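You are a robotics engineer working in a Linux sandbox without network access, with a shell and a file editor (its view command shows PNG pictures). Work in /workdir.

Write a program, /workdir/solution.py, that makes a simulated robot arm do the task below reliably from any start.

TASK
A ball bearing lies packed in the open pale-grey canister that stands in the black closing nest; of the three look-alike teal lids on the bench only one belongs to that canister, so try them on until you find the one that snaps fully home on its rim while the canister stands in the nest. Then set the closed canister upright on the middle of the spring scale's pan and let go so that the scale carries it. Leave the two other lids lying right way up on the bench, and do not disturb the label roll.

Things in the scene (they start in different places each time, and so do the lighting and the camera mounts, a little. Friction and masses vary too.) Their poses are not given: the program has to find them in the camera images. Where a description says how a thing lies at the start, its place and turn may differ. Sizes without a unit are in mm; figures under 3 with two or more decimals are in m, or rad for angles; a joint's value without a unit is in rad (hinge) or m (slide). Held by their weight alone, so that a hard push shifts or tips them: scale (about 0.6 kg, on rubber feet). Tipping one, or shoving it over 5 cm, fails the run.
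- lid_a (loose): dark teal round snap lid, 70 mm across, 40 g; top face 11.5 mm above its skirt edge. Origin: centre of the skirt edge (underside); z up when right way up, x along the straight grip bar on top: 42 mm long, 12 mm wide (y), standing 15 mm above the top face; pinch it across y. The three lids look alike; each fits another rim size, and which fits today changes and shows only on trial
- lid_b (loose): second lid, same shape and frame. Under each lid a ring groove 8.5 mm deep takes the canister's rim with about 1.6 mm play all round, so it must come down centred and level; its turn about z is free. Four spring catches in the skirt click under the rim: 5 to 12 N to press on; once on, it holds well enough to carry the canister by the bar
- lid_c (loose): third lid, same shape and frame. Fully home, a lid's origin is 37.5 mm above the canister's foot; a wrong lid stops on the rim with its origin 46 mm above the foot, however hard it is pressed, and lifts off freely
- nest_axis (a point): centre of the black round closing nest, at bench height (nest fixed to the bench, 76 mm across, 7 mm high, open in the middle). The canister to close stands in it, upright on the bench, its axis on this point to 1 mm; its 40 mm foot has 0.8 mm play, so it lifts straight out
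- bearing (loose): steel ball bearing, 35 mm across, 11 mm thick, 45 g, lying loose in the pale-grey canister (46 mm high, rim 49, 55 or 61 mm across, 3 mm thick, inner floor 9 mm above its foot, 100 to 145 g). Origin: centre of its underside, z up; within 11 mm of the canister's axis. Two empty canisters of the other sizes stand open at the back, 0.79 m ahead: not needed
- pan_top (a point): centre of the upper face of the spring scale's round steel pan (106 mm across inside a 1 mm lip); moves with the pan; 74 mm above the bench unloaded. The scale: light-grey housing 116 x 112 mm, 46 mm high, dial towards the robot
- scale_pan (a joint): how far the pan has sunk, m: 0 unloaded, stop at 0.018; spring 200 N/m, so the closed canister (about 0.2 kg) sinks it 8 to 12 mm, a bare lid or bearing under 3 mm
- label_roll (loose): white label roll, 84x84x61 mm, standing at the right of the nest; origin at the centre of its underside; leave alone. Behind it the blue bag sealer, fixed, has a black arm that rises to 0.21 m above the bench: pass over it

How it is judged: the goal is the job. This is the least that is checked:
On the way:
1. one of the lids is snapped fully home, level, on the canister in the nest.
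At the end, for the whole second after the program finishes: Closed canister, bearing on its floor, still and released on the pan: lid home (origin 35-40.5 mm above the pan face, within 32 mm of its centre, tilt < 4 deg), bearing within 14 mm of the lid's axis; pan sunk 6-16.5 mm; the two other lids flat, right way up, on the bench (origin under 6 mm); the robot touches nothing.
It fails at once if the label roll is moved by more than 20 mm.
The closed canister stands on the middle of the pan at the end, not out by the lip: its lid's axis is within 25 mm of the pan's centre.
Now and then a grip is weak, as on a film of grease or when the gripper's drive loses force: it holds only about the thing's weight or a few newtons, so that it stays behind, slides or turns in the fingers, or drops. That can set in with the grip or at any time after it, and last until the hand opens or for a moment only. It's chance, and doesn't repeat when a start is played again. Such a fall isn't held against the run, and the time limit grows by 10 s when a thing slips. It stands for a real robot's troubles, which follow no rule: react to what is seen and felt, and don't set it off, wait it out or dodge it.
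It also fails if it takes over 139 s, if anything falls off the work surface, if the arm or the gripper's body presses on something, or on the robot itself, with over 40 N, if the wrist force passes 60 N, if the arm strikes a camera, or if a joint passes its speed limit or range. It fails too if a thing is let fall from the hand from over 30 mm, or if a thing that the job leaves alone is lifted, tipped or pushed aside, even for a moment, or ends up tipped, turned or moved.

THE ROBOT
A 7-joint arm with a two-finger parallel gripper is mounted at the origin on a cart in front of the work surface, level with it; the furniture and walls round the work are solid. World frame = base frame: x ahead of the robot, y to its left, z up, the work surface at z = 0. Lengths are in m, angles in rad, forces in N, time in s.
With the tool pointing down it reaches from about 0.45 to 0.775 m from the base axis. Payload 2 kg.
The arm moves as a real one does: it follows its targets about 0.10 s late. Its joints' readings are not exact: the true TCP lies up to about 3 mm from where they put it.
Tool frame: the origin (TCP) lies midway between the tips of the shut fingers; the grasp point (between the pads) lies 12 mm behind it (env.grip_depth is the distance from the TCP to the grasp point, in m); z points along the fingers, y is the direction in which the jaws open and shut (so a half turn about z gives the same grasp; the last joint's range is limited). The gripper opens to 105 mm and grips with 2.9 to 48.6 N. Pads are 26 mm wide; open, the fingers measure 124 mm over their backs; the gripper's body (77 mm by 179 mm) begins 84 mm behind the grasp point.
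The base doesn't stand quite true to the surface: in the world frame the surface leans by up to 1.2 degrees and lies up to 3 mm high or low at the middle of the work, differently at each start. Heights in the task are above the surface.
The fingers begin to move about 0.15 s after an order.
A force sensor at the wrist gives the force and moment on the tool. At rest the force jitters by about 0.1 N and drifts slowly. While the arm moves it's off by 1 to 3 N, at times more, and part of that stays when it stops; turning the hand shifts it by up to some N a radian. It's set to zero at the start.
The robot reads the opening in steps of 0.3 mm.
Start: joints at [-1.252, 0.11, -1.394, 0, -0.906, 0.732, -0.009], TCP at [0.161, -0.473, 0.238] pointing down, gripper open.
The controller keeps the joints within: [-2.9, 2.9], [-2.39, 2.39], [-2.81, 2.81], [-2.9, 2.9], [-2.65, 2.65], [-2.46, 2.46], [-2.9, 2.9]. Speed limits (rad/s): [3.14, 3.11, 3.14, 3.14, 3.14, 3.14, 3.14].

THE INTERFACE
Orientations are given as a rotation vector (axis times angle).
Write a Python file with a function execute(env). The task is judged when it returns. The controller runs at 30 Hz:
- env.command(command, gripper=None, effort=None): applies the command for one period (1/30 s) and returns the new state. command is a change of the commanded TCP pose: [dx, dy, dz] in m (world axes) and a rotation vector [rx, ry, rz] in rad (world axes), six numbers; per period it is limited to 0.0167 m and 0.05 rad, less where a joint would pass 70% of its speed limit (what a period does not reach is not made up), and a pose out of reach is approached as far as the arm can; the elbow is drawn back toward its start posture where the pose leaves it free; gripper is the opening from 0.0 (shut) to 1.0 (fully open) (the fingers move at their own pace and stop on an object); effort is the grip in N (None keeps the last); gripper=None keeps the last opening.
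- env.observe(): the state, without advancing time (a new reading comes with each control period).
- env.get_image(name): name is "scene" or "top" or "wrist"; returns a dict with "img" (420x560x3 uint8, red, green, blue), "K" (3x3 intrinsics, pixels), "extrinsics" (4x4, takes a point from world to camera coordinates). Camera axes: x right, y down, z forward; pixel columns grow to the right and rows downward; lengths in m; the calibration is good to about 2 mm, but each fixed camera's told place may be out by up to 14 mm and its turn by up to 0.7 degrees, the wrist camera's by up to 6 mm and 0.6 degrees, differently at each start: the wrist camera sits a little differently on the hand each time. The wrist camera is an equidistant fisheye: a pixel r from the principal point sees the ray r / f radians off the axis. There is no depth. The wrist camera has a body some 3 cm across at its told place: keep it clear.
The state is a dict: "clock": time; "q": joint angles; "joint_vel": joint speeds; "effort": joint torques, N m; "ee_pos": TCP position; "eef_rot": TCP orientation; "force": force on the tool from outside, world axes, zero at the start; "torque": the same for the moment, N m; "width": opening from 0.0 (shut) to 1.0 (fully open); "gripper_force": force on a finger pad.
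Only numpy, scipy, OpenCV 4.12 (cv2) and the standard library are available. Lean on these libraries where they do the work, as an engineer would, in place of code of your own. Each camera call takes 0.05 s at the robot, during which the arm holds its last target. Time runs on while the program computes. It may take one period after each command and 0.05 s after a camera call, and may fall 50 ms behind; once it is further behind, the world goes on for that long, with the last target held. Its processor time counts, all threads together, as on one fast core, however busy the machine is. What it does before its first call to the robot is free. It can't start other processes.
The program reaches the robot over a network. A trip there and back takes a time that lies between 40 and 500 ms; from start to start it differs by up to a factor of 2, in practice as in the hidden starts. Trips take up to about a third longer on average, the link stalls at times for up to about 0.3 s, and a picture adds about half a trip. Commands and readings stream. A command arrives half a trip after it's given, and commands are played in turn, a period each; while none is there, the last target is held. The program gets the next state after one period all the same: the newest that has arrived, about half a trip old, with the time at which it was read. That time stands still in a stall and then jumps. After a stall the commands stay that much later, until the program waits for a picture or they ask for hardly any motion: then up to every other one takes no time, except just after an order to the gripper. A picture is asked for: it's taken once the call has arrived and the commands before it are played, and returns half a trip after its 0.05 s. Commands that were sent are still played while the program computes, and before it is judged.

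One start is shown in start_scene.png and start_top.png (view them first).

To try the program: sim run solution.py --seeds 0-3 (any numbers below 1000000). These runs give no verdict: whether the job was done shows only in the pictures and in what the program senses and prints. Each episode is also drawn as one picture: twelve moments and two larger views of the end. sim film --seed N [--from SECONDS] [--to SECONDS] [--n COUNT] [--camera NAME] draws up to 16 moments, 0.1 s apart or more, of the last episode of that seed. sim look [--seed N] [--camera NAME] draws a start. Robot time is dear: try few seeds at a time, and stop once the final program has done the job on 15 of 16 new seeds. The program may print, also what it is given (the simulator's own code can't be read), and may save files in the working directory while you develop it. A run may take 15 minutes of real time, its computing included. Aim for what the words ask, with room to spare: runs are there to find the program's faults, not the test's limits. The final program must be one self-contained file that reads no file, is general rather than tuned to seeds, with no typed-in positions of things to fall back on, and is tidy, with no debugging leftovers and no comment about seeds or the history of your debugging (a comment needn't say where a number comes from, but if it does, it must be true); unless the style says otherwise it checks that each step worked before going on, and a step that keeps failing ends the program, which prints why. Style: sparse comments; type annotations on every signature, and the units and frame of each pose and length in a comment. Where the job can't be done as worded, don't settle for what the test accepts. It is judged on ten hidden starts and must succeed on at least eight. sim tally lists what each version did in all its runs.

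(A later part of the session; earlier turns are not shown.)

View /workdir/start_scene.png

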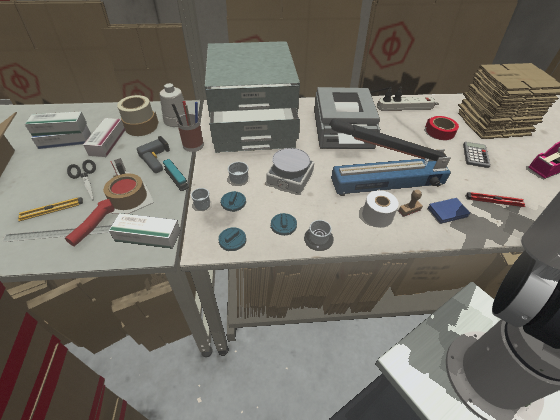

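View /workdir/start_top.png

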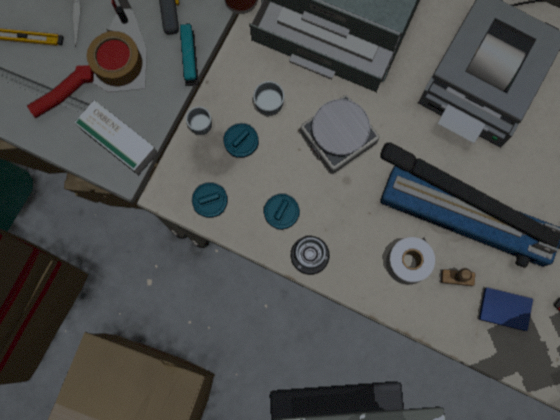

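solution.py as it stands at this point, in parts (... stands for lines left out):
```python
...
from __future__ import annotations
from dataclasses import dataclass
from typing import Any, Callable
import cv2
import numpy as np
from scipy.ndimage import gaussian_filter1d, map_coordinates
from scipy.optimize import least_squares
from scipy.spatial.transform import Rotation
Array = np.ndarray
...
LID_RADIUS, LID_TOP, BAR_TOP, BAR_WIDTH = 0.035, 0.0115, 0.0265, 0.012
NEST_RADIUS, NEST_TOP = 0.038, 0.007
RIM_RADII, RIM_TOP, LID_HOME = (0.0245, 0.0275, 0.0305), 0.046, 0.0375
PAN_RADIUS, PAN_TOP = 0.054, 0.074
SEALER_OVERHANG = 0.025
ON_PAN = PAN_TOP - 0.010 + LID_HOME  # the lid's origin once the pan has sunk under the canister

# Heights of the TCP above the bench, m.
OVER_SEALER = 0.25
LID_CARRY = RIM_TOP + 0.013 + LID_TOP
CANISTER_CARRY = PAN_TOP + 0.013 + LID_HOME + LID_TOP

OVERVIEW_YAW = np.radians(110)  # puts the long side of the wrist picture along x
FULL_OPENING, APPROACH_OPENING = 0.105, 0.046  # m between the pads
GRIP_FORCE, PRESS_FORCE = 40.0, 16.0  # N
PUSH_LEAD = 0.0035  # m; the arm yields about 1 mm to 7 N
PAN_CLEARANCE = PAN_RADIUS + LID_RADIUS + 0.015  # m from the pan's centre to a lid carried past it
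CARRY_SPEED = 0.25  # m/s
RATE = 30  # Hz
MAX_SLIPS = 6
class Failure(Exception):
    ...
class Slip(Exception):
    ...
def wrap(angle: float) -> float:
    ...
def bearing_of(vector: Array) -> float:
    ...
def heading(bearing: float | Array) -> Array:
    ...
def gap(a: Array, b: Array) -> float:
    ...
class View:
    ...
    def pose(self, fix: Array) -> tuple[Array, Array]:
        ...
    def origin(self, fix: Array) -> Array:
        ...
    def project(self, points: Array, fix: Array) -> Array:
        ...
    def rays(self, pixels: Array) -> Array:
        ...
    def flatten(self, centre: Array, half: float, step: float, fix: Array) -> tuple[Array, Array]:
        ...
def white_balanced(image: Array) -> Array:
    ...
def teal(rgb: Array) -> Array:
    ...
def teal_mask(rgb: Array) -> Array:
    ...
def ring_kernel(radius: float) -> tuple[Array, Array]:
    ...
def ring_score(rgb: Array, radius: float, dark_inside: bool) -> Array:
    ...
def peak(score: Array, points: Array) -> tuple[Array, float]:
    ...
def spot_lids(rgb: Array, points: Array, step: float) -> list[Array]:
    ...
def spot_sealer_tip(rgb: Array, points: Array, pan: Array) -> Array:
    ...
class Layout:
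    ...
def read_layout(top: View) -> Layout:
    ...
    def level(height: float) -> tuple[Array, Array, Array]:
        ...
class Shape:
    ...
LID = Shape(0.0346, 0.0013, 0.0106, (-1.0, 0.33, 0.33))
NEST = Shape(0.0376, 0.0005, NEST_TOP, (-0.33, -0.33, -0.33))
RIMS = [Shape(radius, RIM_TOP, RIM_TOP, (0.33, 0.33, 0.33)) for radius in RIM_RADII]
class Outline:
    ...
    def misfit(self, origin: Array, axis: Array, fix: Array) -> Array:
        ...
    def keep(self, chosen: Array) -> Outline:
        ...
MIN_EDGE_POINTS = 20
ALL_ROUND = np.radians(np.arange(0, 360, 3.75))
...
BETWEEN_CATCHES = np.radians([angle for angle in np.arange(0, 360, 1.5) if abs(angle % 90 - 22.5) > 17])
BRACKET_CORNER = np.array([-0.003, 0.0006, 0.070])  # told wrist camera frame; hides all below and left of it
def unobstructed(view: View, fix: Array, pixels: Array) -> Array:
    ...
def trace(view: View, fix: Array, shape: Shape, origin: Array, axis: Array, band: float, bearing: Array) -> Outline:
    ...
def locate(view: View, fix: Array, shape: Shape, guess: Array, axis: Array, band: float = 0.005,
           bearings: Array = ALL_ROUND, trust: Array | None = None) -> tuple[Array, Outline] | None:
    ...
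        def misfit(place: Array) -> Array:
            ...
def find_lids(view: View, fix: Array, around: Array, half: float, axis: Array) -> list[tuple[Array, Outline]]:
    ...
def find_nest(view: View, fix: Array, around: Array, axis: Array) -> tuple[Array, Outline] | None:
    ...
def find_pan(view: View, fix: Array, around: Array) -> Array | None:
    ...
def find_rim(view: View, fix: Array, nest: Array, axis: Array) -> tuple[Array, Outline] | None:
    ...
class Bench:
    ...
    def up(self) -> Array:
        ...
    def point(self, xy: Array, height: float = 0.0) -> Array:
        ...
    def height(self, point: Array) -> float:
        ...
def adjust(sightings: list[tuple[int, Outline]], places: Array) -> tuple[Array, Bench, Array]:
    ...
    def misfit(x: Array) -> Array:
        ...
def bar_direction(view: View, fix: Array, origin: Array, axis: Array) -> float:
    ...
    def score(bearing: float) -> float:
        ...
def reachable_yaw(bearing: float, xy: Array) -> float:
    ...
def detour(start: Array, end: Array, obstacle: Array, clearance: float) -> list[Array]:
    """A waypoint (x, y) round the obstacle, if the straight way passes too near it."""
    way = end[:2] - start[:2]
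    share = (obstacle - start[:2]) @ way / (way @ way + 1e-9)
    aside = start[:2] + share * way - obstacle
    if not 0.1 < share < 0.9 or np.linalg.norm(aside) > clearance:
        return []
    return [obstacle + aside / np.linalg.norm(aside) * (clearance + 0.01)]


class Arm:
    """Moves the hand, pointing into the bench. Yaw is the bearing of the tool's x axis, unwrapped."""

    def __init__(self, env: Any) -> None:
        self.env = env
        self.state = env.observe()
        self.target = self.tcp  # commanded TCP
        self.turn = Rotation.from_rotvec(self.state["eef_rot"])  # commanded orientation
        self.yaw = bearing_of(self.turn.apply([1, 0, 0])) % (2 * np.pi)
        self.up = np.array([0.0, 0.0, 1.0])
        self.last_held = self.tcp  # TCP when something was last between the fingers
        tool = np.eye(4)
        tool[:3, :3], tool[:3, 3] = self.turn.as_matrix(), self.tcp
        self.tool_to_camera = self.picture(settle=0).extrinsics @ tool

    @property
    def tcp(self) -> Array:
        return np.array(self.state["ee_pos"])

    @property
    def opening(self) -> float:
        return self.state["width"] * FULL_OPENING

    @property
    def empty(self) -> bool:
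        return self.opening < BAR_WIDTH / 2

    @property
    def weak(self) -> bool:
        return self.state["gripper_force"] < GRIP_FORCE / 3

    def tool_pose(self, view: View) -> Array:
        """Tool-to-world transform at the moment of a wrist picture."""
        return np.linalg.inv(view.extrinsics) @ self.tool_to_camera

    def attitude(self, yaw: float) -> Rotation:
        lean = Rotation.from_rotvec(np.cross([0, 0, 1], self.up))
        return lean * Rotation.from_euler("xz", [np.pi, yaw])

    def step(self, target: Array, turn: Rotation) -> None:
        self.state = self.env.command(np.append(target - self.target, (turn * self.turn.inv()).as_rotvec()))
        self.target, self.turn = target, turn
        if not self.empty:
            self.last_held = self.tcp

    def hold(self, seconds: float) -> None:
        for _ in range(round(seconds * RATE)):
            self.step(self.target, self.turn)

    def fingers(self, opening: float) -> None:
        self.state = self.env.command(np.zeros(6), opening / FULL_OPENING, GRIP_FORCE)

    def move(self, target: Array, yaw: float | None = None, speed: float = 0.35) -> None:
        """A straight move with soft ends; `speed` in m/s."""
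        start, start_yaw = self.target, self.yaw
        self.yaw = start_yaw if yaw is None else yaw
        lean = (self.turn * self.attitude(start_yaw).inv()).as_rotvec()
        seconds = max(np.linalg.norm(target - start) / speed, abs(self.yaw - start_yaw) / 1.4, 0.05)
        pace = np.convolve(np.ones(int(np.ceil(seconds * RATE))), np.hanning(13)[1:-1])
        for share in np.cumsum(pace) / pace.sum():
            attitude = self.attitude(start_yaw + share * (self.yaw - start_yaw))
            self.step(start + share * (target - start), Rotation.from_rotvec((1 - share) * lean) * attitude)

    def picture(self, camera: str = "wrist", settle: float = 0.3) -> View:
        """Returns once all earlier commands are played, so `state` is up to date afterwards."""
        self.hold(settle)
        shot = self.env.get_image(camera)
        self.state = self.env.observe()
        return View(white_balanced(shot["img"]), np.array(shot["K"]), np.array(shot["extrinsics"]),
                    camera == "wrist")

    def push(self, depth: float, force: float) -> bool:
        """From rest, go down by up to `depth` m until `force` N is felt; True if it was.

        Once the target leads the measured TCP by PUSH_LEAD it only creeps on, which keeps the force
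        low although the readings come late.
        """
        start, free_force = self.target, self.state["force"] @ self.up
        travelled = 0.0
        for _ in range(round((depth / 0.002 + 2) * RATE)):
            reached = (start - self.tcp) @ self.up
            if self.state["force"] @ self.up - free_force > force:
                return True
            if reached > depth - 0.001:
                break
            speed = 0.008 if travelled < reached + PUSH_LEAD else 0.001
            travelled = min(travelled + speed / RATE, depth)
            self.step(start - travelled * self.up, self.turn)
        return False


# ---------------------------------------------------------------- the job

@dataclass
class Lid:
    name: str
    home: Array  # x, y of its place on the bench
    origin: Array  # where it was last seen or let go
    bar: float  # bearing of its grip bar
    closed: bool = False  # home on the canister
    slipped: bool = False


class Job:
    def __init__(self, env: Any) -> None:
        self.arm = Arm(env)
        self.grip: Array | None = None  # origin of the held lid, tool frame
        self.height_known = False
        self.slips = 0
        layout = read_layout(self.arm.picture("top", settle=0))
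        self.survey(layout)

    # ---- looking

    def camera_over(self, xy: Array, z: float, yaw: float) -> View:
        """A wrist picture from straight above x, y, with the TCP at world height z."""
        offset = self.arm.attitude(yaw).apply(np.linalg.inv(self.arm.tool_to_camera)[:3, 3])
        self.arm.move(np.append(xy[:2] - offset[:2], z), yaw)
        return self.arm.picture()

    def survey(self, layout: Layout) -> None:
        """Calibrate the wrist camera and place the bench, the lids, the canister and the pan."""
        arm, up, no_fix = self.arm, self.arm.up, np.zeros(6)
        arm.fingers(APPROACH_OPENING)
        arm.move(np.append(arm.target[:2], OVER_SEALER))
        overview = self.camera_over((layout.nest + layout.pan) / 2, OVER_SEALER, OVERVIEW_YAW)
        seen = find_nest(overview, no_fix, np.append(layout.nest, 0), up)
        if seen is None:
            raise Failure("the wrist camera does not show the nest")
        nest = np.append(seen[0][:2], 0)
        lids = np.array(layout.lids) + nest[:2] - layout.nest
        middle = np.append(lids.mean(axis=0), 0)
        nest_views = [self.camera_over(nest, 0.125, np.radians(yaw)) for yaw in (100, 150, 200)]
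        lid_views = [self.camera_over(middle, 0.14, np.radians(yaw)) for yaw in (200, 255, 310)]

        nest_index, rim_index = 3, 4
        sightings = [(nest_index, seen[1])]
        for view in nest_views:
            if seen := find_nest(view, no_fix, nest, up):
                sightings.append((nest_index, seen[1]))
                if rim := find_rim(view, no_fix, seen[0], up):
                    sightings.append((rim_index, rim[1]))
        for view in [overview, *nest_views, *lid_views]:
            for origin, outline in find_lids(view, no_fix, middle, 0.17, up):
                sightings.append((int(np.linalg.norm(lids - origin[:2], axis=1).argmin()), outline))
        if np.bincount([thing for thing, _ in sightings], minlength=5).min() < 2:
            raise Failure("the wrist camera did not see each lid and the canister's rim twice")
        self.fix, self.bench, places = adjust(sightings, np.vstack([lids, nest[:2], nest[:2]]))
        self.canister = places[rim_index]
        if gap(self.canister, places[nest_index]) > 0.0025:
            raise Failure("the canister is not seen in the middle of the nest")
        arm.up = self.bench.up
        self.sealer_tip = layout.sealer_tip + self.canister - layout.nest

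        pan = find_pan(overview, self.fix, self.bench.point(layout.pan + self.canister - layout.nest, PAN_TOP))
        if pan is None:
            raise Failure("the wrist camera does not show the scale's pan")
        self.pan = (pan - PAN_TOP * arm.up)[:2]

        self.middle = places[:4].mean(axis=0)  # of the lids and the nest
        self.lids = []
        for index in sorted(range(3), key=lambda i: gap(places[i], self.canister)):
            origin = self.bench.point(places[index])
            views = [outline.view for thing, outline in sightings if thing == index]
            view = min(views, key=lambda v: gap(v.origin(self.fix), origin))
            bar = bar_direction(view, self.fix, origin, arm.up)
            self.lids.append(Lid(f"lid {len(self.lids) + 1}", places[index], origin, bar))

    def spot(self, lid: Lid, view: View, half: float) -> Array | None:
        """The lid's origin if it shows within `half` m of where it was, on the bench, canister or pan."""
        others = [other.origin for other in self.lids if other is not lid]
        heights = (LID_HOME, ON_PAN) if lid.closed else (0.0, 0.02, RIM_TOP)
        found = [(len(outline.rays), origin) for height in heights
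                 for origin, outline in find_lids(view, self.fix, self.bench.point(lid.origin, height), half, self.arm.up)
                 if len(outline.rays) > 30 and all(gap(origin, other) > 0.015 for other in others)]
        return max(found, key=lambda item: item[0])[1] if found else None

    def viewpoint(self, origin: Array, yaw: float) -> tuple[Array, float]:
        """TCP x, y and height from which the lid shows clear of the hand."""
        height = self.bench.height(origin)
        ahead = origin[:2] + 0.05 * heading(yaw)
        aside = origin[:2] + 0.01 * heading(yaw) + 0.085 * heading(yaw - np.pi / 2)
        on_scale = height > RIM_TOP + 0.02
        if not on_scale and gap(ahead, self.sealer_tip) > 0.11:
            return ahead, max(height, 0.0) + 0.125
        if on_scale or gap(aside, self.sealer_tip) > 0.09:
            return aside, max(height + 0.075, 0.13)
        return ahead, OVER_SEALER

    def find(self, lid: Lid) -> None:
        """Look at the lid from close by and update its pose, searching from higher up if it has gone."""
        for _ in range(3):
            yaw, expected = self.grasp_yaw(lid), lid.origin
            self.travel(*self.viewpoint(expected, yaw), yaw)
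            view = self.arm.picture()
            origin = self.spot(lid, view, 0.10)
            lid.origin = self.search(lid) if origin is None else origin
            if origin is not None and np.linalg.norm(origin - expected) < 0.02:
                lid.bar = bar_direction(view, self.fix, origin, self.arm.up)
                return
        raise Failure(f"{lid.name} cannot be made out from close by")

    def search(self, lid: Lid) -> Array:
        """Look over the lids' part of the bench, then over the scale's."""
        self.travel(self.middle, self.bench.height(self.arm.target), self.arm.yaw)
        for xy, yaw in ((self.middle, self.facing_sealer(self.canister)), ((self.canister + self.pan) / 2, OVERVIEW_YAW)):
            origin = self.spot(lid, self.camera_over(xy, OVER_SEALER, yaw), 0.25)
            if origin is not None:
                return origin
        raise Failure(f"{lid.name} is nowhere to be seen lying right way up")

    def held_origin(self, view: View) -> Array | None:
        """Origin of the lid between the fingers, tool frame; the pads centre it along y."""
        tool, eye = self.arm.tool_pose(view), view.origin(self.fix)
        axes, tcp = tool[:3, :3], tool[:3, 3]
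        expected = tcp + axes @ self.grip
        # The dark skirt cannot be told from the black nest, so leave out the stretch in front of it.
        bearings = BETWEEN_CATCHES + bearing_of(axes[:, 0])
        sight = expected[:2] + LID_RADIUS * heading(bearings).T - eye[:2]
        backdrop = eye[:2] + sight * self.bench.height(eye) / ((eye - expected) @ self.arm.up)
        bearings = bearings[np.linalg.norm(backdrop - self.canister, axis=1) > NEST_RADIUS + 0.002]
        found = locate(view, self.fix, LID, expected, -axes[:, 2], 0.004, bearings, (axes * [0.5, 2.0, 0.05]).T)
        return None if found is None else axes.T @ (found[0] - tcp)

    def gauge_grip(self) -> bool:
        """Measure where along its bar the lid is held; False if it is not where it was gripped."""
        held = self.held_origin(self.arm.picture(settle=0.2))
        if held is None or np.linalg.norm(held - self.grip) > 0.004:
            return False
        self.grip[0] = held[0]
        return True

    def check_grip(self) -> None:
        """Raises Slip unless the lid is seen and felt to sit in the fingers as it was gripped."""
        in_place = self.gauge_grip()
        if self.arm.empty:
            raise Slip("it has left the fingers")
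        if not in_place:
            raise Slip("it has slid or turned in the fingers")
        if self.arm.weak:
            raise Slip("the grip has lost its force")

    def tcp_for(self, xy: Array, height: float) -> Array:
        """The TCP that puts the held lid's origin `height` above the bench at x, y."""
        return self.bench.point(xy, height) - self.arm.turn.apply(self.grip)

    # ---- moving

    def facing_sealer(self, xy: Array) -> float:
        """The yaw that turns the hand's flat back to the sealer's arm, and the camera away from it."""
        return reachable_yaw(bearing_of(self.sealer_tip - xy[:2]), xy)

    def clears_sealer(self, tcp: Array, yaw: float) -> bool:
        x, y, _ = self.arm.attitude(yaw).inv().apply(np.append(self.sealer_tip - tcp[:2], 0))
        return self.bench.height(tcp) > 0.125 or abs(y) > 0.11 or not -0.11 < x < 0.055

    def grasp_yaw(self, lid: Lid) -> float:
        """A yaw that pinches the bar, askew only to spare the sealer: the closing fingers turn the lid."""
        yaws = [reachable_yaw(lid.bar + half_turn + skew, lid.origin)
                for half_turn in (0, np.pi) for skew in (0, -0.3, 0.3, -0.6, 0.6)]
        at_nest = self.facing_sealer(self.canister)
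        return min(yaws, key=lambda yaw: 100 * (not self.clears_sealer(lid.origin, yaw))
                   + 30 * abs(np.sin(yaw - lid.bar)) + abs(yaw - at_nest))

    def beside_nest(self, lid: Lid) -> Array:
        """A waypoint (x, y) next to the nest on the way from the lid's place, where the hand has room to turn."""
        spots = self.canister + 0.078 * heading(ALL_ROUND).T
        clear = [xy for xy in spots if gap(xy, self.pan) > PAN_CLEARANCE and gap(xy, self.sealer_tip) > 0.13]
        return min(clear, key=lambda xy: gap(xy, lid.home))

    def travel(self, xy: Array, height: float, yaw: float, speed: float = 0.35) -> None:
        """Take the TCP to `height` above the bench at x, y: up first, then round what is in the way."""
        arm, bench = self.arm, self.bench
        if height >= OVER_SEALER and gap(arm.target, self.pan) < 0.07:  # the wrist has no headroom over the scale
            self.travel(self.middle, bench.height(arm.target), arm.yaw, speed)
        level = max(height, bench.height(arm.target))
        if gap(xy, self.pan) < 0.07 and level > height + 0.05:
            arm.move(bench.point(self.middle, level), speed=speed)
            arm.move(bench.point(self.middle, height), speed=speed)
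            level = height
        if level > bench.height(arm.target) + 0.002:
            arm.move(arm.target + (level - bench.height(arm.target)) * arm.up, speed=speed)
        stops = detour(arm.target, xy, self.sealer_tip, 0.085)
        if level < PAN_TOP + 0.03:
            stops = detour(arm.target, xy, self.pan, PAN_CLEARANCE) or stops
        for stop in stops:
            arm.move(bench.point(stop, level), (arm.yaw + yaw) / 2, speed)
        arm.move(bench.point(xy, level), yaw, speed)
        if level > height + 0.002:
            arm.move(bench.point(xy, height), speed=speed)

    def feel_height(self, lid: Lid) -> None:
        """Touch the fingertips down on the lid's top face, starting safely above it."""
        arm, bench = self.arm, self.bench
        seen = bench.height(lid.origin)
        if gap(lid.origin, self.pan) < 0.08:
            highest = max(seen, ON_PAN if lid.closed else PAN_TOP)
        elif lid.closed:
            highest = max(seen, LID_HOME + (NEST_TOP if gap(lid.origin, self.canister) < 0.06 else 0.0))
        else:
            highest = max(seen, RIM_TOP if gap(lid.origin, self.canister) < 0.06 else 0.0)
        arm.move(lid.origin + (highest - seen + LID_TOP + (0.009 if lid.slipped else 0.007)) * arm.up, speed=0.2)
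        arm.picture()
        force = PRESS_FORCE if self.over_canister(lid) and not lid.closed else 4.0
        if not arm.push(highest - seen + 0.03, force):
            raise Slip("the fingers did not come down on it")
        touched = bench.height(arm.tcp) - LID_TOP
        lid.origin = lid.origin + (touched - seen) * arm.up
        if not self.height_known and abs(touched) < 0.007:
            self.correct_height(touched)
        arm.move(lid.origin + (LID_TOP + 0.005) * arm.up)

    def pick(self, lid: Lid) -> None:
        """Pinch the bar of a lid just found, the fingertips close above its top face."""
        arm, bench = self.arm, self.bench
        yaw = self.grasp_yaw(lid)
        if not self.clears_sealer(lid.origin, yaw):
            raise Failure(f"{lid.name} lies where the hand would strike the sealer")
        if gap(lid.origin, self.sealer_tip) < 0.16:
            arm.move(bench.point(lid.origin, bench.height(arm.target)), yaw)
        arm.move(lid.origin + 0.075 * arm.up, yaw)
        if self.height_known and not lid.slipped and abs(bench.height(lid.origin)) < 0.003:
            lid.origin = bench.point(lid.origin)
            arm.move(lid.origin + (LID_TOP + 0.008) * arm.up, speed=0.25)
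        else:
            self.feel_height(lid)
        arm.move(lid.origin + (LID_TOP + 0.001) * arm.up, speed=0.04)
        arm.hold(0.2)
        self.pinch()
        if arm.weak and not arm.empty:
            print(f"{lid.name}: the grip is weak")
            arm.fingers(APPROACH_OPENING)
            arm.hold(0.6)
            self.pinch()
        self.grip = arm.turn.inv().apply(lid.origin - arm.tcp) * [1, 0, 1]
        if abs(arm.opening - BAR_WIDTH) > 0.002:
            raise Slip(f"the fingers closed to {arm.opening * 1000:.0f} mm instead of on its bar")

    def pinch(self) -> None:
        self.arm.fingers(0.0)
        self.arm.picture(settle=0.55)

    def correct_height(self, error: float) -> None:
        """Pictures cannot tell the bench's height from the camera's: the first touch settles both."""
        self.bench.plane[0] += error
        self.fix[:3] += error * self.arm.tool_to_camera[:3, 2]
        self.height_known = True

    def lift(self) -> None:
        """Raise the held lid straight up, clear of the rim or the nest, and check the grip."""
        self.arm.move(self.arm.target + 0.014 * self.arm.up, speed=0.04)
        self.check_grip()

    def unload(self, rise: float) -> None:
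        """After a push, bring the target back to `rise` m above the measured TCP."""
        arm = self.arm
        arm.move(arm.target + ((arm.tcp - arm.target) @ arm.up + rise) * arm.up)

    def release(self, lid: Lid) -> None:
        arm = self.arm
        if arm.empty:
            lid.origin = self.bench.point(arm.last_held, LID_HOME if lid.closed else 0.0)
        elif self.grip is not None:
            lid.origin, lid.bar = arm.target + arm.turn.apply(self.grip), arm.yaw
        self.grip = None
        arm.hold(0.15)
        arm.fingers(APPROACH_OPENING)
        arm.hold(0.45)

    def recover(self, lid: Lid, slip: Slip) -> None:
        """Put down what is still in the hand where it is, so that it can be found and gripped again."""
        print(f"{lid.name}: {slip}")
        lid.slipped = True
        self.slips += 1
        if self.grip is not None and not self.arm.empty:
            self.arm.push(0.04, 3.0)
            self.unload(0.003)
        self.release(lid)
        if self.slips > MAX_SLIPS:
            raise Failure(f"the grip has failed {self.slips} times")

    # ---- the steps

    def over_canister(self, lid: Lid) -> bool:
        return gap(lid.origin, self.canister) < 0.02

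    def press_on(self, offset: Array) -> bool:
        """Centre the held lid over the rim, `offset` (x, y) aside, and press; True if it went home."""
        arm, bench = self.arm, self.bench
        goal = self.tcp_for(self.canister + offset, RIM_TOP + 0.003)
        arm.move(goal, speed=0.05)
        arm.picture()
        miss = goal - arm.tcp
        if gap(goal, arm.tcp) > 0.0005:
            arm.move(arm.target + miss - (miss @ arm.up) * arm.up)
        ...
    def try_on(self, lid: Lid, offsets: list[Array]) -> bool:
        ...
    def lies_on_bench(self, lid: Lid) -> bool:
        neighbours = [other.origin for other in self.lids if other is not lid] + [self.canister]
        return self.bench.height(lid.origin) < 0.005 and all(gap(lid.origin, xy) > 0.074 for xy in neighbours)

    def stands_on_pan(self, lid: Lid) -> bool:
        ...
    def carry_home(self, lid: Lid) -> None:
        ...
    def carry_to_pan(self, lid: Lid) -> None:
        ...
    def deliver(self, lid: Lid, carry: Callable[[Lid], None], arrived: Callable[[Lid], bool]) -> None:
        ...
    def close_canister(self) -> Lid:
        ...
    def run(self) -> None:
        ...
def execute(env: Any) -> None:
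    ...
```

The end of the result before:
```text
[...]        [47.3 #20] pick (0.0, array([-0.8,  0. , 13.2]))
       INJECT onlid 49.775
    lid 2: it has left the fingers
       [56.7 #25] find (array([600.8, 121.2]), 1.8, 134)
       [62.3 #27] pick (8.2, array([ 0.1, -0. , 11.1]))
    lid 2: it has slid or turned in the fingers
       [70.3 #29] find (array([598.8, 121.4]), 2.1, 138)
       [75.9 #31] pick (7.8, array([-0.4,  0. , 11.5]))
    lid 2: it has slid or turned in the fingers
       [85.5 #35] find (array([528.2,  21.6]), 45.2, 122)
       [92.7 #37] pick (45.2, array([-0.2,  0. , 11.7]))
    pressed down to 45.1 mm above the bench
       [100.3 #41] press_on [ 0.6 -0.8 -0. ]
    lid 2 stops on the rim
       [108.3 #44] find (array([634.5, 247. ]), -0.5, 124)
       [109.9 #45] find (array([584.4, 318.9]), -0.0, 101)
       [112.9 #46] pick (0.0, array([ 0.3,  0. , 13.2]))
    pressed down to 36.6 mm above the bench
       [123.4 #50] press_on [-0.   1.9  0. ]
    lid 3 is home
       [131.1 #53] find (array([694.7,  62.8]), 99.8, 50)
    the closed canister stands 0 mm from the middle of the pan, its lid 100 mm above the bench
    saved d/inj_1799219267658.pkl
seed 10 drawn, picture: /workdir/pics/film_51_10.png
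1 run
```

```bash
cd /workdir; python3 - <<'E'
s=open('solution.py').read()
def rep(a,b):
    global s
    assert s.count(a)==1,(s.count(a),a)
    s=s.replace(a,b)
def between(a,b,new):
    global s
    i=s.index(a); j=s.index(b,i); s=s[:i]+new+s[j:]
between("        if height >= OVER_SEALER and gap(arm","        if level > bench.height(arm.target) + 0.002",'''        now = bench.height(arm.target)
        if max(now, height) > HEADROOM and min(gap(arm.target, self.pan), gap(xy, self.pan)) < 0.07:
            arm.move(bench.point(self.middle, now), speed=speed)
            arm.move(bench.point(self.middle, height), speed=speed)
        level = max(height, bench.height(arm.target))
''')
rep("OVER_SEALER = 0.25\n","OVER_SEALER = 0.25\nHEADROOM = 0.20  # over the scale; higher up, the wrist meets the storage above the bench\n")
between("    def search(","    def held_origin",'''    def search(self, lid: Lid) -> Array:
        """Look from high up over the lids' part of the bench and the scale's, the likelier first."""
        self.travel(self.middle, self.bench.height(self.arm.target), self.arm.yaw)
        lookouts = [(self.middle, self.facing_sealer(self.canister)), ((self.canister + self.pan) / 2, OVERVIEW_YAW)]
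        for xy, yaw in lookouts[::-1] if lid.closed else lookouts:
            view = self.camera_over(xy, OVER_SEALER, yaw)
            origin = self.spot(lid, view, 0.2)
            if origin is not None:
                lid.bar = bar_direction(view, self.fix, origin, self.arm.up)
                return origin
        raise Failure(f"{lid.name} is nowhere to be seen lying right way up")

''')
rep("    slipped: bool = False\n","")
rep("RIM_TOP if gap(lid.origin, self.canister) < 0.06 else 0.0)","RIM_TOP if gap(lid.origin, self.canister) < 0.035 else 0.0)")
rep("(0.009 if lid.slipped else 0.007)","(0.010 if self.height_known else 0.007)")
rep("if self.height_known and not lid.slipped and abs(bench.height(lid.origin)) < 0.003:","if self.height_known and self.lies_on_bench(lid):")
rep("return self.bench.height(lid.origin) < 0.005 and","return abs(self.bench.height(lid.origin)) < 0.005 and")
between("    def recover(","    # ---- the steps",'''    def recover(self, lid: Lid, slip: Slip) -> None:
        """Put down what is still in the hand on something level, so that it can be gripped afresh."""
        arm = self.arm
        print(f"{lid.name}: {slip}")
        if self.grip is not None and not arm.empty:
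            if not lid.closed and min(gap(arm.target, self.canister), gap(arm.target, lid.home)) > 0.01:
                self.travel(lid.home, LID_CARRY + 0.01, reachable_yaw(arm.yaw, lid.home), CARRY_SPEED)
                arm.move(self.tcp_for(lid.home, 0.018), speed=0.2)
                arm.picture()
            if not arm.empty:
                arm.push(0.04, 3.0)
                self.unload(0.003)
        self.release(lid)
        self.slips += 1
        if self.slips > MAX_SLIPS:
            raise Failure(f"the grip has failed {self.slips} times")
        if gap(lid.origin, arm.target) > 0.03:
            self.travel(arm.target, max(self.bench.height(arm.target), 0.125), arm.yaw)
            lid.origin = self.search(lid)

''')
open('solution.py','w').write(s)
E
cat solution.py | sed -n '395,$p'
```

```text
    rgb, points = view.flatten(origin + 0.021 * axis, 0.024, step, fix)
    grey = np.log(cv2.GaussianBlur(rgb[..., 1:].mean(axis=-1), (0, 0), 1.2) + 5)
    gy, gx = np.gradient(grey)
    weight = 1 / (np.hypot(gx, gy) + 0.03)
    x, y = np.moveaxis((points - points.mean(axis=(0, 1)))[..., :2], -1, 0)

    def score(bearing: float) -> float:
        c, s = np.cos(bearing), np.sin(bearing)
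        flanks = (np.abs(c * x + s * y) < 0.017) & (np.abs(np.abs(c * y - s * x) - 0.007) < 0.004)
        return float(np.mean(((np.abs(c * gy - s * gx) - np.abs(c * gx + s * gy)) * weight)[flanks]))

    return float(max(np.radians(np.arange(0, 180, 1.5)), key=score))


# ---------------------------------------------------------------- the arm

def reachable_yaw(bearing: float, xy: Array) -> float:
    """The yaw nearest to `bearing` that the last joint allows with the TCP at x, y."""
    middle = bearing_of(xy) + np.pi
    return middle + float(np.clip(wrap(bearing - middle), -2.75, 2.75))


def detour(start: Array, end: Array, obstacle: Array, clearance: float) -> list[Array]:
    """A waypoint (x, y) round the obstacle, if the straight way passes too near it."""
    way = end[:2] - start[:2]
    share = (obstacle - start[:2]) @ way / (way @ way + 1e-9)
    aside = start[:2] + share * way - obstacle
    if not 0.1 < share < 0.9 or np.linalg.norm(aside) > clearance:
        return []
    return [obstacle + aside / np.linalg.norm(aside) * (clearance + 0.01)]


class Arm:
    """Moves the hand, pointing into the bench. Yaw is the bearing of the tool's x axis, unwrapped."""

    def __init__(self, env: Any) -> None:
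        self.env = env
        self.state = env.observe()
        self.target = self.tcp  # commanded TCP
        self.turn = Rotation.from_rotvec(self.state["eef_rot"])  # commanded orientation
        self.yaw = bearing_of(self.turn.apply([1, 0, 0])) % (2 * np.pi)
        self.up = np.array([0.0, 0.0, 1.0])
        self.last_held = self.tcp  # TCP when something was last between the fingers
        tool = np.eye(4)
        tool[:3, :3], tool[:3, 3] = self.turn.as_matrix(), self.tcp
        self.tool_to_camera = self.picture(settle=0).extrinsics @ tool

    @property
    def tcp(self) -> Array:
        return np.array(self.state["ee_pos"])

    @property
    def opening(self) -> float:
        return self.state["width"] * FULL_OPENING

    @property
    def empty(self) -> bool:
        return self.opening < BAR_WIDTH / 2

    @property
    def weak(self) -> bool:
        return self.state["gripper_force"] < GRIP_FORCE / 3

    def tool_pose(self, view: View) -> Array:
        """Tool-to-world transform at the moment of a wrist picture."""
        return np.linalg.inv(view.extrinsics) @ self.tool_to_camera

    def attitude(self, yaw: float) -> Rotation:
        lean = Rotation.from_rotvec(np.cross([0, 0, 1], self.up))
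        return lean * Rotation.from_euler("xz", [np.pi, yaw])

    def step(self, target: Array, turn: Rotation) -> None:
        self.state = self.env.command(np.append(target - self.target, (turn * self.turn.inv()).as_rotvec()))
        self.target, self.turn = target, turn
        if not self.empty:
            self.last_held = self.tcp

    def hold(self, seconds: float) -> None:
        for _ in range(round(seconds * RATE)):
            self.step(self.target, self.turn)

    def fingers(self, opening: float) -> None:
        self.state = self.env.command(np.zeros(6), opening / FULL_OPENING, GRIP_FORCE)

    def move(self, target: Array, yaw: float | None = None, speed: float = 0.35) -> None:
        """A straight move with soft ends; `speed` in m/s."""
        start, start_yaw = self.target, self.yaw
        self.yaw = start_yaw if yaw is None else yaw
        lean = (self.turn * self.attitude(start_yaw).inv()).as_rotvec()
        seconds = max(np.linalg.norm(target - start) / speed, abs(self.yaw - start_yaw) / 1.4, 0.05)
        pace = np.convolve(np.ones(int(np.ceil(seconds * RATE))), np.hanning(13)[1:-1])
        for share in np.cumsum(pace) / pace.sum():
            attitude = self.attitude(start_yaw + share * (self.yaw - start_yaw))
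            self.step(start + share * (target - start), Rotation.from_rotvec((1 - share) * lean) * attitude)

    def picture(self, camera: str = "wrist", settle: float = 0.3) -> View:
        """Returns once all earlier commands are played, so `state` is up to date afterwards."""
        self.hold(settle)
        shot = self.env.get_image(camera)
        self.state = self.env.observe()
        return View(white_balanced(shot["img"]), np.array(shot["K"]), np.array(shot["extrinsics"]),
                    camera == "wrist")

    def push(self, depth: float, force: float) -> bool:
        """From rest, go down by up to `depth` m until `force` N is felt; True if it was.

        Once the target leads the measured TCP by PUSH_LEAD it only creeps on, which keeps the force
        low although the readings come late.
        """
        start, free_force = self.target, self.state["force"] @ self.up
        travelled = 0.0
        for _ in range(round((depth / 0.002 + 2) * RATE)):
            reached = (start - self.tcp) @ self.up
            if self.state["force"] @ self.up - free_force > force:
                return True
            if reached > depth - 0.001:
                break
            speed = 0.008 if travelled < reached + PUSH_LEAD else 0.001
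            travelled = min(travelled + speed / RATE, depth)
            self.step(start - travelled * self.up, self.turn)
        return False


# ---------------------------------------------------------------- the job

@dataclass
class Lid:
    name: str
    home: Array  # x, y of its place on the bench
    origin: Array  # where it was last seen or let go
    bar: float  # bearing of its grip bar
    closed: bool = False  # home on the canister


class Job:
    def __init__(self, env: Any) -> None:
        self.arm = Arm(env)
        self.grip: Array | None = None  # origin of the held lid, tool frame
        self.height_known = False
        self.slips = 0
        layout = read_layout(self.arm.picture("top", settle=0))
        self.survey(layout)

    # ---- looking

    def camera_over(self, xy: Array, z: float, yaw: float) -> View:
        """A wrist picture from straight above x, y, with the TCP at world height z."""
        offset = self.arm.attitude(yaw).apply(np.linalg.inv(self.arm.tool_to_camera)[:3, 3])
        self.arm.move(np.append(xy[:2] - offset[:2], z), yaw)
        return self.arm.picture()

    def survey(self, layout: Layout) -> None:
        """Calibrate the wrist camera and place the bench, the lids, the canister and the pan."""
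        arm, up, no_fix = self.arm, self.arm.up, np.zeros(6)
        arm.fingers(APPROACH_OPENING)
        arm.move(np.append(arm.target[:2], OVER_SEALER))
        overview = self.camera_over((layout.nest + layout.pan) / 2, OVER_SEALER, OVERVIEW_YAW)
        seen = find_nest(overview, no_fix, np.append(layout.nest, 0), up)
        if seen is None:
            raise Failure("the wrist camera does not show the nest")
        nest = np.append(seen[0][:2], 0)
        lids = np.array(layout.lids) + nest[:2] - layout.nest
        middle = np.append(lids.mean(axis=0), 0)
        nest_views = [self.camera_over(nest, 0.125, np.radians(yaw)) for yaw in (100, 150, 200)]
        lid_views = [self.camera_over(middle, 0.14, np.radians(yaw)) for yaw in (200, 255, 310)]

        nest_index, rim_index = 3, 4
        sightings = [(nest_index, seen[1])]
        for view in nest_views:
            if seen := find_nest(view, no_fix, nest, up):
                sightings.append((nest_index, seen[1]))
                if rim := find_rim(view, no_fix, seen[0], up):
                    sightings.append((rim_index, rim[1]))
        for view in [overview, *nest_views, *lid_views]:
            for origin, outline in find_lids(view, no_fix, middle, 0.17, up):
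                sightings.append((int(np.linalg.norm(lids - origin[:2], axis=1).argmin()), outline))
        if np.bincount([thing for thing, _ in sightings], minlength=5).min() < 2:
            raise Failure("the wrist camera did not see each lid and the canister's rim twice")
        self.fix, self.bench, places = adjust(sightings, np.vstack([lids, nest[:2], nest[:2]]))
        self.canister = places[rim_index]
        if gap(self.canister, places[nest_index]) > 0.0025:
            raise Failure("the canister is not seen in the middle of the nest")
        arm.up = self.bench.up
        self.sealer_tip = layout.sealer_tip + self.canister - layout.nest

        pan = find_pan(overview, self.fix, self.bench.point(layout.pan + self.canister - layout.nest, PAN_TOP))
        if pan is None:
            raise Failure("the wrist camera does not show the scale's pan")
        self.pan = (pan - PAN_TOP * arm.up)[:2]

        self.middle = places[:4].mean(axis=0)  # of the lids and the nest
        self.lids = []
        for index in sorted(range(3), key=lambda i: gap(places[i], self.canister)):
            origin = self.bench.point(places[index])
            views = [outline.view for thing, outline in sightings if thing == index]
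            view = min(views, key=lambda v: gap(v.origin(self.fix), origin))
            bar = bar_direction(view, self.fix, origin, arm.up)
            self.lids.append(Lid(f"lid {len(self.lids) + 1}", places[index], origin, bar))

    def spot(self, lid: Lid, view: View, half: float) -> Array | None:
        """The lid's origin if it shows within `half` m of where it was, on the bench, canister or pan."""
        others = [other.origin for other in self.lids if other is not lid]
        heights = (LID_HOME, ON_PAN) if lid.closed else (0.0, 0.02, RIM_TOP)
        found = [(len(outline.rays), origin) for height in heights
                 for origin, outline in find_lids(view, self.fix, self.bench.point(lid.origin, height), half, self.arm.up)
                 if len(outline.rays) > 30 and all(gap(origin, other) > 0.015 for other in others)]
        return max(found, key=lambda item: item[0])[1] if found else None

    def viewpoint(self, origin: Array, yaw: float) -> tuple[Array, float]:
        """TCP x, y and height from which the lid shows clear of the hand."""
        height = self.bench.height(origin)
        ahead = origin[:2] + 0.05 * heading(yaw)
        aside = origin[:2] + 0.01 * heading(yaw) + 0.085 * heading(yaw - np.pi / 2)
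        on_scale = height > RIM_TOP + 0.02
        if not on_scale and gap(ahead, self.sealer_tip) > 0.11:
            return ahead, max(height, 0.0) + 0.125
        if on_scale or gap(aside, self.sealer_tip) > 0.09:
            return aside, max(height + 0.075, 0.13)
        return ahead, OVER_SEALER

    def find(self, lid: Lid) -> None:
        """Look at the lid from close by and update its pose, searching from higher up if it has gone."""
        for _ in range(3):
            yaw, expected = self.grasp_yaw(lid), lid.origin
            self.travel(*self.viewpoint(expected, yaw), yaw)
            view = self.arm.picture()
            origin = self.spot(lid, view, 0.10)
            lid.origin = self.search(lid) if origin is None else origin
            if origin is not None and np.linalg.norm(origin - expected) < 0.02:
                lid.bar = bar_direction(view, self.fix, origin, self.arm.up)
                return
        raise Failure(f"{lid.name} cannot be made out from close by")

    def search(self, lid: Lid) -> Array:
        """Look from high up over the lids' part of the bench and the scale's, the likelier first."""
        self.travel(self.middle, self.bench.height(self.arm.target), self.arm.yaw)
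        lookouts = [(self.middle, self.facing_sealer(self.canister)), ((self.canister + self.pan) / 2, OVERVIEW_YAW)]
        for xy, yaw in lookouts[::-1] if lid.closed else lookouts:
            view = self.camera_over(xy, OVER_SEALER, yaw)
            origin = self.spot(lid, view, 0.2)
            if origin is not None:
                lid.bar = bar_direction(view, self.fix, origin, self.arm.up)
                return origin
        raise Failure(f"{lid.name} is nowhere to be seen lying right way up")

    def held_origin(self, view: View) -> Array | None:
        """Origin of the lid between the fingers, tool frame; the pads centre it along y."""
        tool, eye = self.arm.tool_pose(view), view.origin(self.fix)
        axes, tcp = tool[:3, :3], tool[:3, 3]
        expected = tcp + axes @ self.grip
        # The dark skirt cannot be told from the black nest, so leave out the stretch in front of it.
        bearings = BETWEEN_CATCHES + bearing_of(axes[:, 0])
        sight = expected[:2] + LID_RADIUS * heading(bearings).T - eye[:2]
        backdrop = eye[:2] + sight * self.bench.height(eye) / ((eye - expected) @ self.arm.up)
        bearings = bearings[np.linalg.norm(backdrop - self.canister, axis=1) > NEST_RADIUS + 0.002]
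        found = locate(view, self.fix, LID, expected, -axes[:, 2], 0.004, bearings, (axes * [0.5, 2.0, 0.05]).T)
        return None if found is None else axes.T @ (found[0] - tcp)

    def gauge_grip(self) -> bool:
        """Measure where along its bar the lid is held; False if it is not where it was gripped."""
        held = self.held_origin(self.arm.picture(settle=0.2))
        if held is None or np.linalg.norm(held - self.grip) > 0.004:
            return False
        self.grip[0] = held[0]
        return True

    def check_grip(self) -> None:
        """Raises Slip unless the lid is seen and felt to sit in the fingers as it was gripped."""
        in_place = self.gauge_grip()
        if self.arm.empty:
            raise Slip("it has left the fingers")
        if not in_place:
            raise Slip("it has slid or turned in the fingers")
        if self.arm.weak:
            raise Slip("the grip has lost its force")

    def tcp_for(self, xy: Array, height: float) -> Array:
        """The TCP that puts the held lid's origin `height` above the bench at x, y."""
        return self.bench.point(xy, height) - self.arm.turn.apply(self.grip)

    # ---- moving

    def facing_sealer(self, xy: Array) -> float:
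        """The yaw that turns the hand's flat back to the sealer's arm, and the camera away from it."""
        return reachable_yaw(bearing_of(self.sealer_tip - xy[:2]), xy)

    def clears_sealer(self, tcp: Array, yaw: float) -> bool:
        x, y, _ = self.arm.attitude(yaw).inv().apply(np.append(self.sealer_tip - tcp[:2], 0))
        return self.bench.height(tcp) > 0.125 or abs(y) > 0.11 or not -0.11 < x < 0.055

    def grasp_yaw(self, lid: Lid) -> float:
        """A yaw that pinches the bar, askew only to spare the sealer: the closing fingers turn the lid."""
        yaws = [reachable_yaw(lid.bar + half_turn + skew, lid.origin)
                for half_turn in (0, np.pi) for skew in (0, -0.3, 0.3, -0.6, 0.6)]
        at_nest = self.facing_sealer(self.canister)
        return min(yaws, key=lambda yaw: 100 * (not self.clears_sealer(lid.origin, yaw))
                   + 30 * abs(np.sin(yaw - lid.bar)) + abs(yaw - at_nest))

    def beside_nest(self, lid: Lid) -> Array:
        """A waypoint (x, y) next to the nest on the way from the lid's place, where the hand has room to turn."""
        spots = self.canister + 0.078 * heading(ALL_ROUND).T
        clear = [xy for xy in spots if gap(xy, self.pan) > PAN_CLEARANCE and gap(xy, self.sealer_tip) > 0.13]
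        return min(clear, key=lambda xy: gap(xy, lid.home))

    def travel(self, xy: Array, height: float, yaw: float, speed: float = 0.35) -> None:
        """Take the TCP to `height` above the bench at x, y: up first, then round what is in the way."""
        arm, bench = self.arm, self.bench
        now = bench.height(arm.target)
        if max(now, height) > HEADROOM and min(gap(arm.target, self.pan), gap(xy, self.pan)) < 0.07:
            arm.move(bench.point(self.middle, now), speed=speed)
            arm.move(bench.point(self.middle, height), speed=speed)
        level = max(height, bench.height(arm.target))
        if level > bench.height(arm.target) + 0.002:
            arm.move(arm.target + (level - bench.height(arm.target)) * arm.up, speed=speed)
        stops = detour(arm.target, xy, self.sealer_tip, 0.085)
        if level < PAN_TOP + 0.03:
            stops = detour(arm.target, xy, self.pan, PAN_CLEARANCE) or stops
        for stop in stops:
            arm.move(bench.point(stop, level), (arm.yaw + yaw) / 2, speed)
        arm.move(bench.point(xy, level), yaw, speed)
        if level > height + 0.002:
            arm.move(bench.point(xy, height), speed=speed)

    def feel_height(self, lid: Lid) -> None:
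        """Touch the fingertips down on the lid's top face, starting safely above it."""
        arm, bench = self.arm, self.bench
        seen = bench.height(lid.origin)
        if gap(lid.origin, self.pan) < 0.08:
            highest = max(seen, ON_PAN if lid.closed else PAN_TOP)
        elif lid.closed:
            highest = max(seen, LID_HOME + (NEST_TOP if gap(lid.origin, self.canister) < 0.06 else 0.0))
        else:
            highest = max(seen, RIM_TOP if gap(lid.origin, self.canister) < 0.035 else 0.0)
        arm.move(lid.origin + (highest - seen + LID_TOP + (0.010 if self.height_known else 0.007)) * arm.up, speed=0.2)
        arm.picture()
        force = PRESS_FORCE if self.over_canister(lid) and not lid.closed else 4.0
        if not arm.push(highest - seen + 0.03, force):
            raise Slip("the fingers did not come down on it")
        touched = bench.height(arm.tcp) - LID_TOP
        lid.origin = lid.origin + (touched - seen) * arm.up
        if not self.height_known and abs(touched) < 0.007:
            self.correct_height(touched)
        arm.move(lid.origin + (LID_TOP + 0.005) * arm.up)

    def pick(self, lid: Lid) -> None:
        """Pinch the bar of a lid just found, the fingertips close above its top face."""
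        arm, bench = self.arm, self.bench
        yaw = self.grasp_yaw(lid)
        if not self.clears_sealer(lid.origin, yaw):
            raise Failure(f"{lid.name} lies where the hand would strike the sealer")
        if gap(lid.origin, self.sealer_tip) < 0.16:
            arm.move(bench.point(lid.origin, bench.height(arm.target)), yaw)
        arm.move(lid.origin + 0.075 * arm.up, yaw)
        if self.height_known and self.lies_on_bench(lid):
            lid.origin = bench.point(lid.origin)
            arm.move(lid.origin + (LID_TOP + 0.008) * arm.up, speed=0.25)
        else:
            self.feel_height(lid)
        arm.move(lid.origin + (LID_TOP + 0.001) * arm.up, speed=0.04)
        arm.hold(0.2)
        self.pinch()
        if arm.weak and not arm.empty:
            print(f"{lid.name}: the grip is weak")
            arm.fingers(APPROACH_OPENING)
            arm.hold(0.6)
            self.pinch()
        self.grip = arm.turn.inv().apply(lid.origin - arm.tcp) * [1, 0, 1]
        if abs(arm.opening - BAR_WIDTH) > 0.002:
            raise Slip(f"the fingers closed to {arm.opening * 1000:.0f} mm instead of on its bar")

    def pinch(self) -> None:
        self.arm.fingers(0.0)
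        self.arm.picture(settle=0.55)

    def correct_height(self, error: float) -> None:
        """Pictures cannot tell the bench's height from the camera's: the first touch settles both."""
        self.bench.plane[0] += error
        self.fix[:3] += error * self.arm.tool_to_camera[:3, 2]
        self.height_known = True

    def lift(self) -> None:
        """Raise the held lid straight up, clear of the rim or the nest, and check the grip."""
        self.arm.move(self.arm.target + 0.014 * self.arm.up, speed=0.04)
        self.check_grip()

    def unload(self, rise: float) -> None:
        """After a push, bring the target back to `rise` m above the measured TCP."""
        arm = self.arm
        arm.move(arm.target + ((arm.tcp - arm.target) @ arm.up + rise) * arm.up)

    def release(self, lid: Lid) -> None:
        arm = self.arm
        if arm.empty:
            lid.origin = self.bench.point(arm.last_held, LID_HOME if lid.closed else 0.0)
        elif self.grip is not None:
            lid.origin, lid.bar = arm.target + arm.turn.apply(self.grip), arm.yaw
        self.grip = None
        arm.hold(0.15)
        arm.fingers(APPROACH_OPENING)
        arm.hold(0.45)

    def recover(self, lid: Lid, slip: Slip) -> None:
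        """Put down what is still in the hand on something level, so that it can be gripped afresh."""
        arm = self.arm
        print(f"{lid.name}: {slip}")
        if self.grip is not None and not arm.empty:
            if not lid.closed and min(gap(arm.target, self.canister), gap(arm.target, lid.home)) > 0.01:
                self.travel(lid.home, LID_CARRY + 0.01, reachable_yaw(arm.yaw, lid.home), CARRY_SPEED)
                arm.move(self.tcp_for(lid.home, 0.018), speed=0.2)
                arm.picture()
            if not arm.empty:
                arm.push(0.04, 3.0)
                self.unload(0.003)
        self.release(lid)
        self.slips += 1
        if self.slips > MAX_SLIPS:
            raise Failure(f"the grip has failed {self.slips} times")
        if gap(lid.origin, arm.target) > 0.03:
            self.travel(arm.target, max(self.bench.height(arm.target), 0.125), arm.yaw)
            lid.origin = self.search(lid)

    # ---- the steps

    def over_canister(self, lid: Lid) -> bool:
        return gap(lid.origin, self.canister) < 0.02

    def press_on(self, offset: Array) -> bool:
        """Centre the held lid over the rim, `offset` (x, y) aside, and press; True if it went home."""
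        arm, bench = self.arm, self.bench
        goal = self.tcp_for(self.canister + offset, RIM_TOP + 0.003)
        arm.move(goal, speed=0.05)
        arm.picture()
        miss = goal - arm.tcp
        if gap(goal, arm.tcp) > 0.0005:
            arm.move(arm.target + miss - (miss @ arm.up) * arm.up)
        arm.push(0.017, PRESS_FORCE)
        height = bench.height(arm.tcp) - self.grip[2]
        if LID_HOME + 0.002 < height < RIM_TOP - 0.003:
            arm.move(arm.target - 0.001 * arm.up)
            arm.picture()
            arm.push(0.005, 3.0)
            height = bench.height(arm.tcp) - self.grip[2]
        print(f"pressed down to {height * 1000:.1f} mm above the bench")
        self.unload(0.001)
        if arm.empty:
            raise Slip("it has left the fingers")
        if height < LID_HOME - 0.005:
            raise Slip("it did not meet the canister")
        return height <= LID_HOME + 0.002

    def try_on(self, lid: Lid, offsets: list[Array]) -> bool:
        """True if the lid snaps home; otherwise it is lifted off again. It stays in the hand either way."""
        yaw = self.facing_sealer(self.canister)
        while True:
            try:
                self.find(lid)
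                self.pick(lid)
                if self.over_canister(lid) and self.bench.height(lid.origin) < LID_HOME + 0.002:
                    return True
                self.lift()
                self.travel(self.beside_nest(lid), LID_CARRY, yaw, CARRY_SPEED)
                self.gauge_grip()
                self.travel(self.canister, LID_CARRY, yaw, CARRY_SPEED)
                self.check_grip()
                for offset in offsets:
                    if self.press_on(offset):
                        return True
                    self.lift()
                return False
            except Slip as slip:
                self.recover(lid, slip)

    def lies_on_bench(self, lid: Lid) -> bool:
        neighbours = [other.origin for other in self.lids if other is not lid] + [self.canister]
        return abs(self.bench.height(lid.origin)) < 0.005 and all(gap(lid.origin, xy) > 0.074 for xy in neighbours)

    def stands_on_pan(self, lid: Lid) -> bool:
        return gap(lid.origin, self.pan) < 0.012 and abs(self.bench.height(lid.origin) - ON_PAN) < 0.007

    def carry_home(self, lid: Lid) -> None:
        arm = self.arm
        if gap(arm.target, self.canister) < 0.02:
            self.travel(self.beside_nest(lid), LID_CARRY, arm.yaw, CARRY_SPEED)
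        self.travel(lid.home, LID_CARRY, reachable_yaw(arm.yaw, lid.home), CARRY_SPEED)
        arm.move(self.tcp_for(lid.home, 0.014), speed=0.2)
        self.check_grip()
        arm.move(self.tcp_for(lid.home, 0.0005), speed=0.04)

    def carry_to_pan(self, lid: Lid) -> None:
        self.travel(self.pan, CANISTER_CARRY, self.facing_sealer(self.pan), CARRY_SPEED)
        self.check_grip()
        self.arm.move(self.tcp_for(self.pan, ON_PAN), speed=0.04)

    def deliver(self, lid: Lid, carry: Callable[[Lid], None], arrived: Callable[[Lid], bool]) -> None:
        """Carry the lid to its place and let go, until the camera shows it there."""
        for _ in range(MAX_SLIPS):
            try:
                if self.grip is None:
                    self.pick(lid)
                    self.lift()
                elif lid.closed:
                    self.lift()
                carry(lid)
                self.release(lid)
            except Slip as slip:
                self.recover(lid, slip)
            self.find(lid)
            if arrived(lid):
                return
        raise Failure(f"{lid.name} does not stay where it is put")

    def close_canister(self) -> Lid:
        """The lid that fits, home on the canister and still in the hand."""
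        centred = [np.zeros(2)]
        around = [0.0017 * heading(bearing) for bearing in np.radians([0, 90, 180, 270])]
        for offsets in (centred, around):
            for lid in self.lids:
                if self.try_on(lid, offsets):
                    return lid
                print(f"{lid.name} stops on the rim")
                self.deliver(lid, self.carry_home, self.lies_on_bench)
        raise Failure("none of the three lids snaps home")

    def run(self) -> None:
        lid = self.close_canister()
        lid.closed = True
        print(f"{lid.name} is home")
        self.deliver(lid, self.carry_to_pan, self.stands_on_pan)
        print(f"the closed canister stands {gap(lid.origin, self.pan) * 1000:.0f} mm from the middle of the pan, "
              f"its lid {self.bench.height(lid.origin) * 1000:.0f} mm above the bench")


def execute(env: Any) -> None:
    try:
        Job(env).run()
    except Failure as failure:
        print(f"Stopped: {failure}")
```

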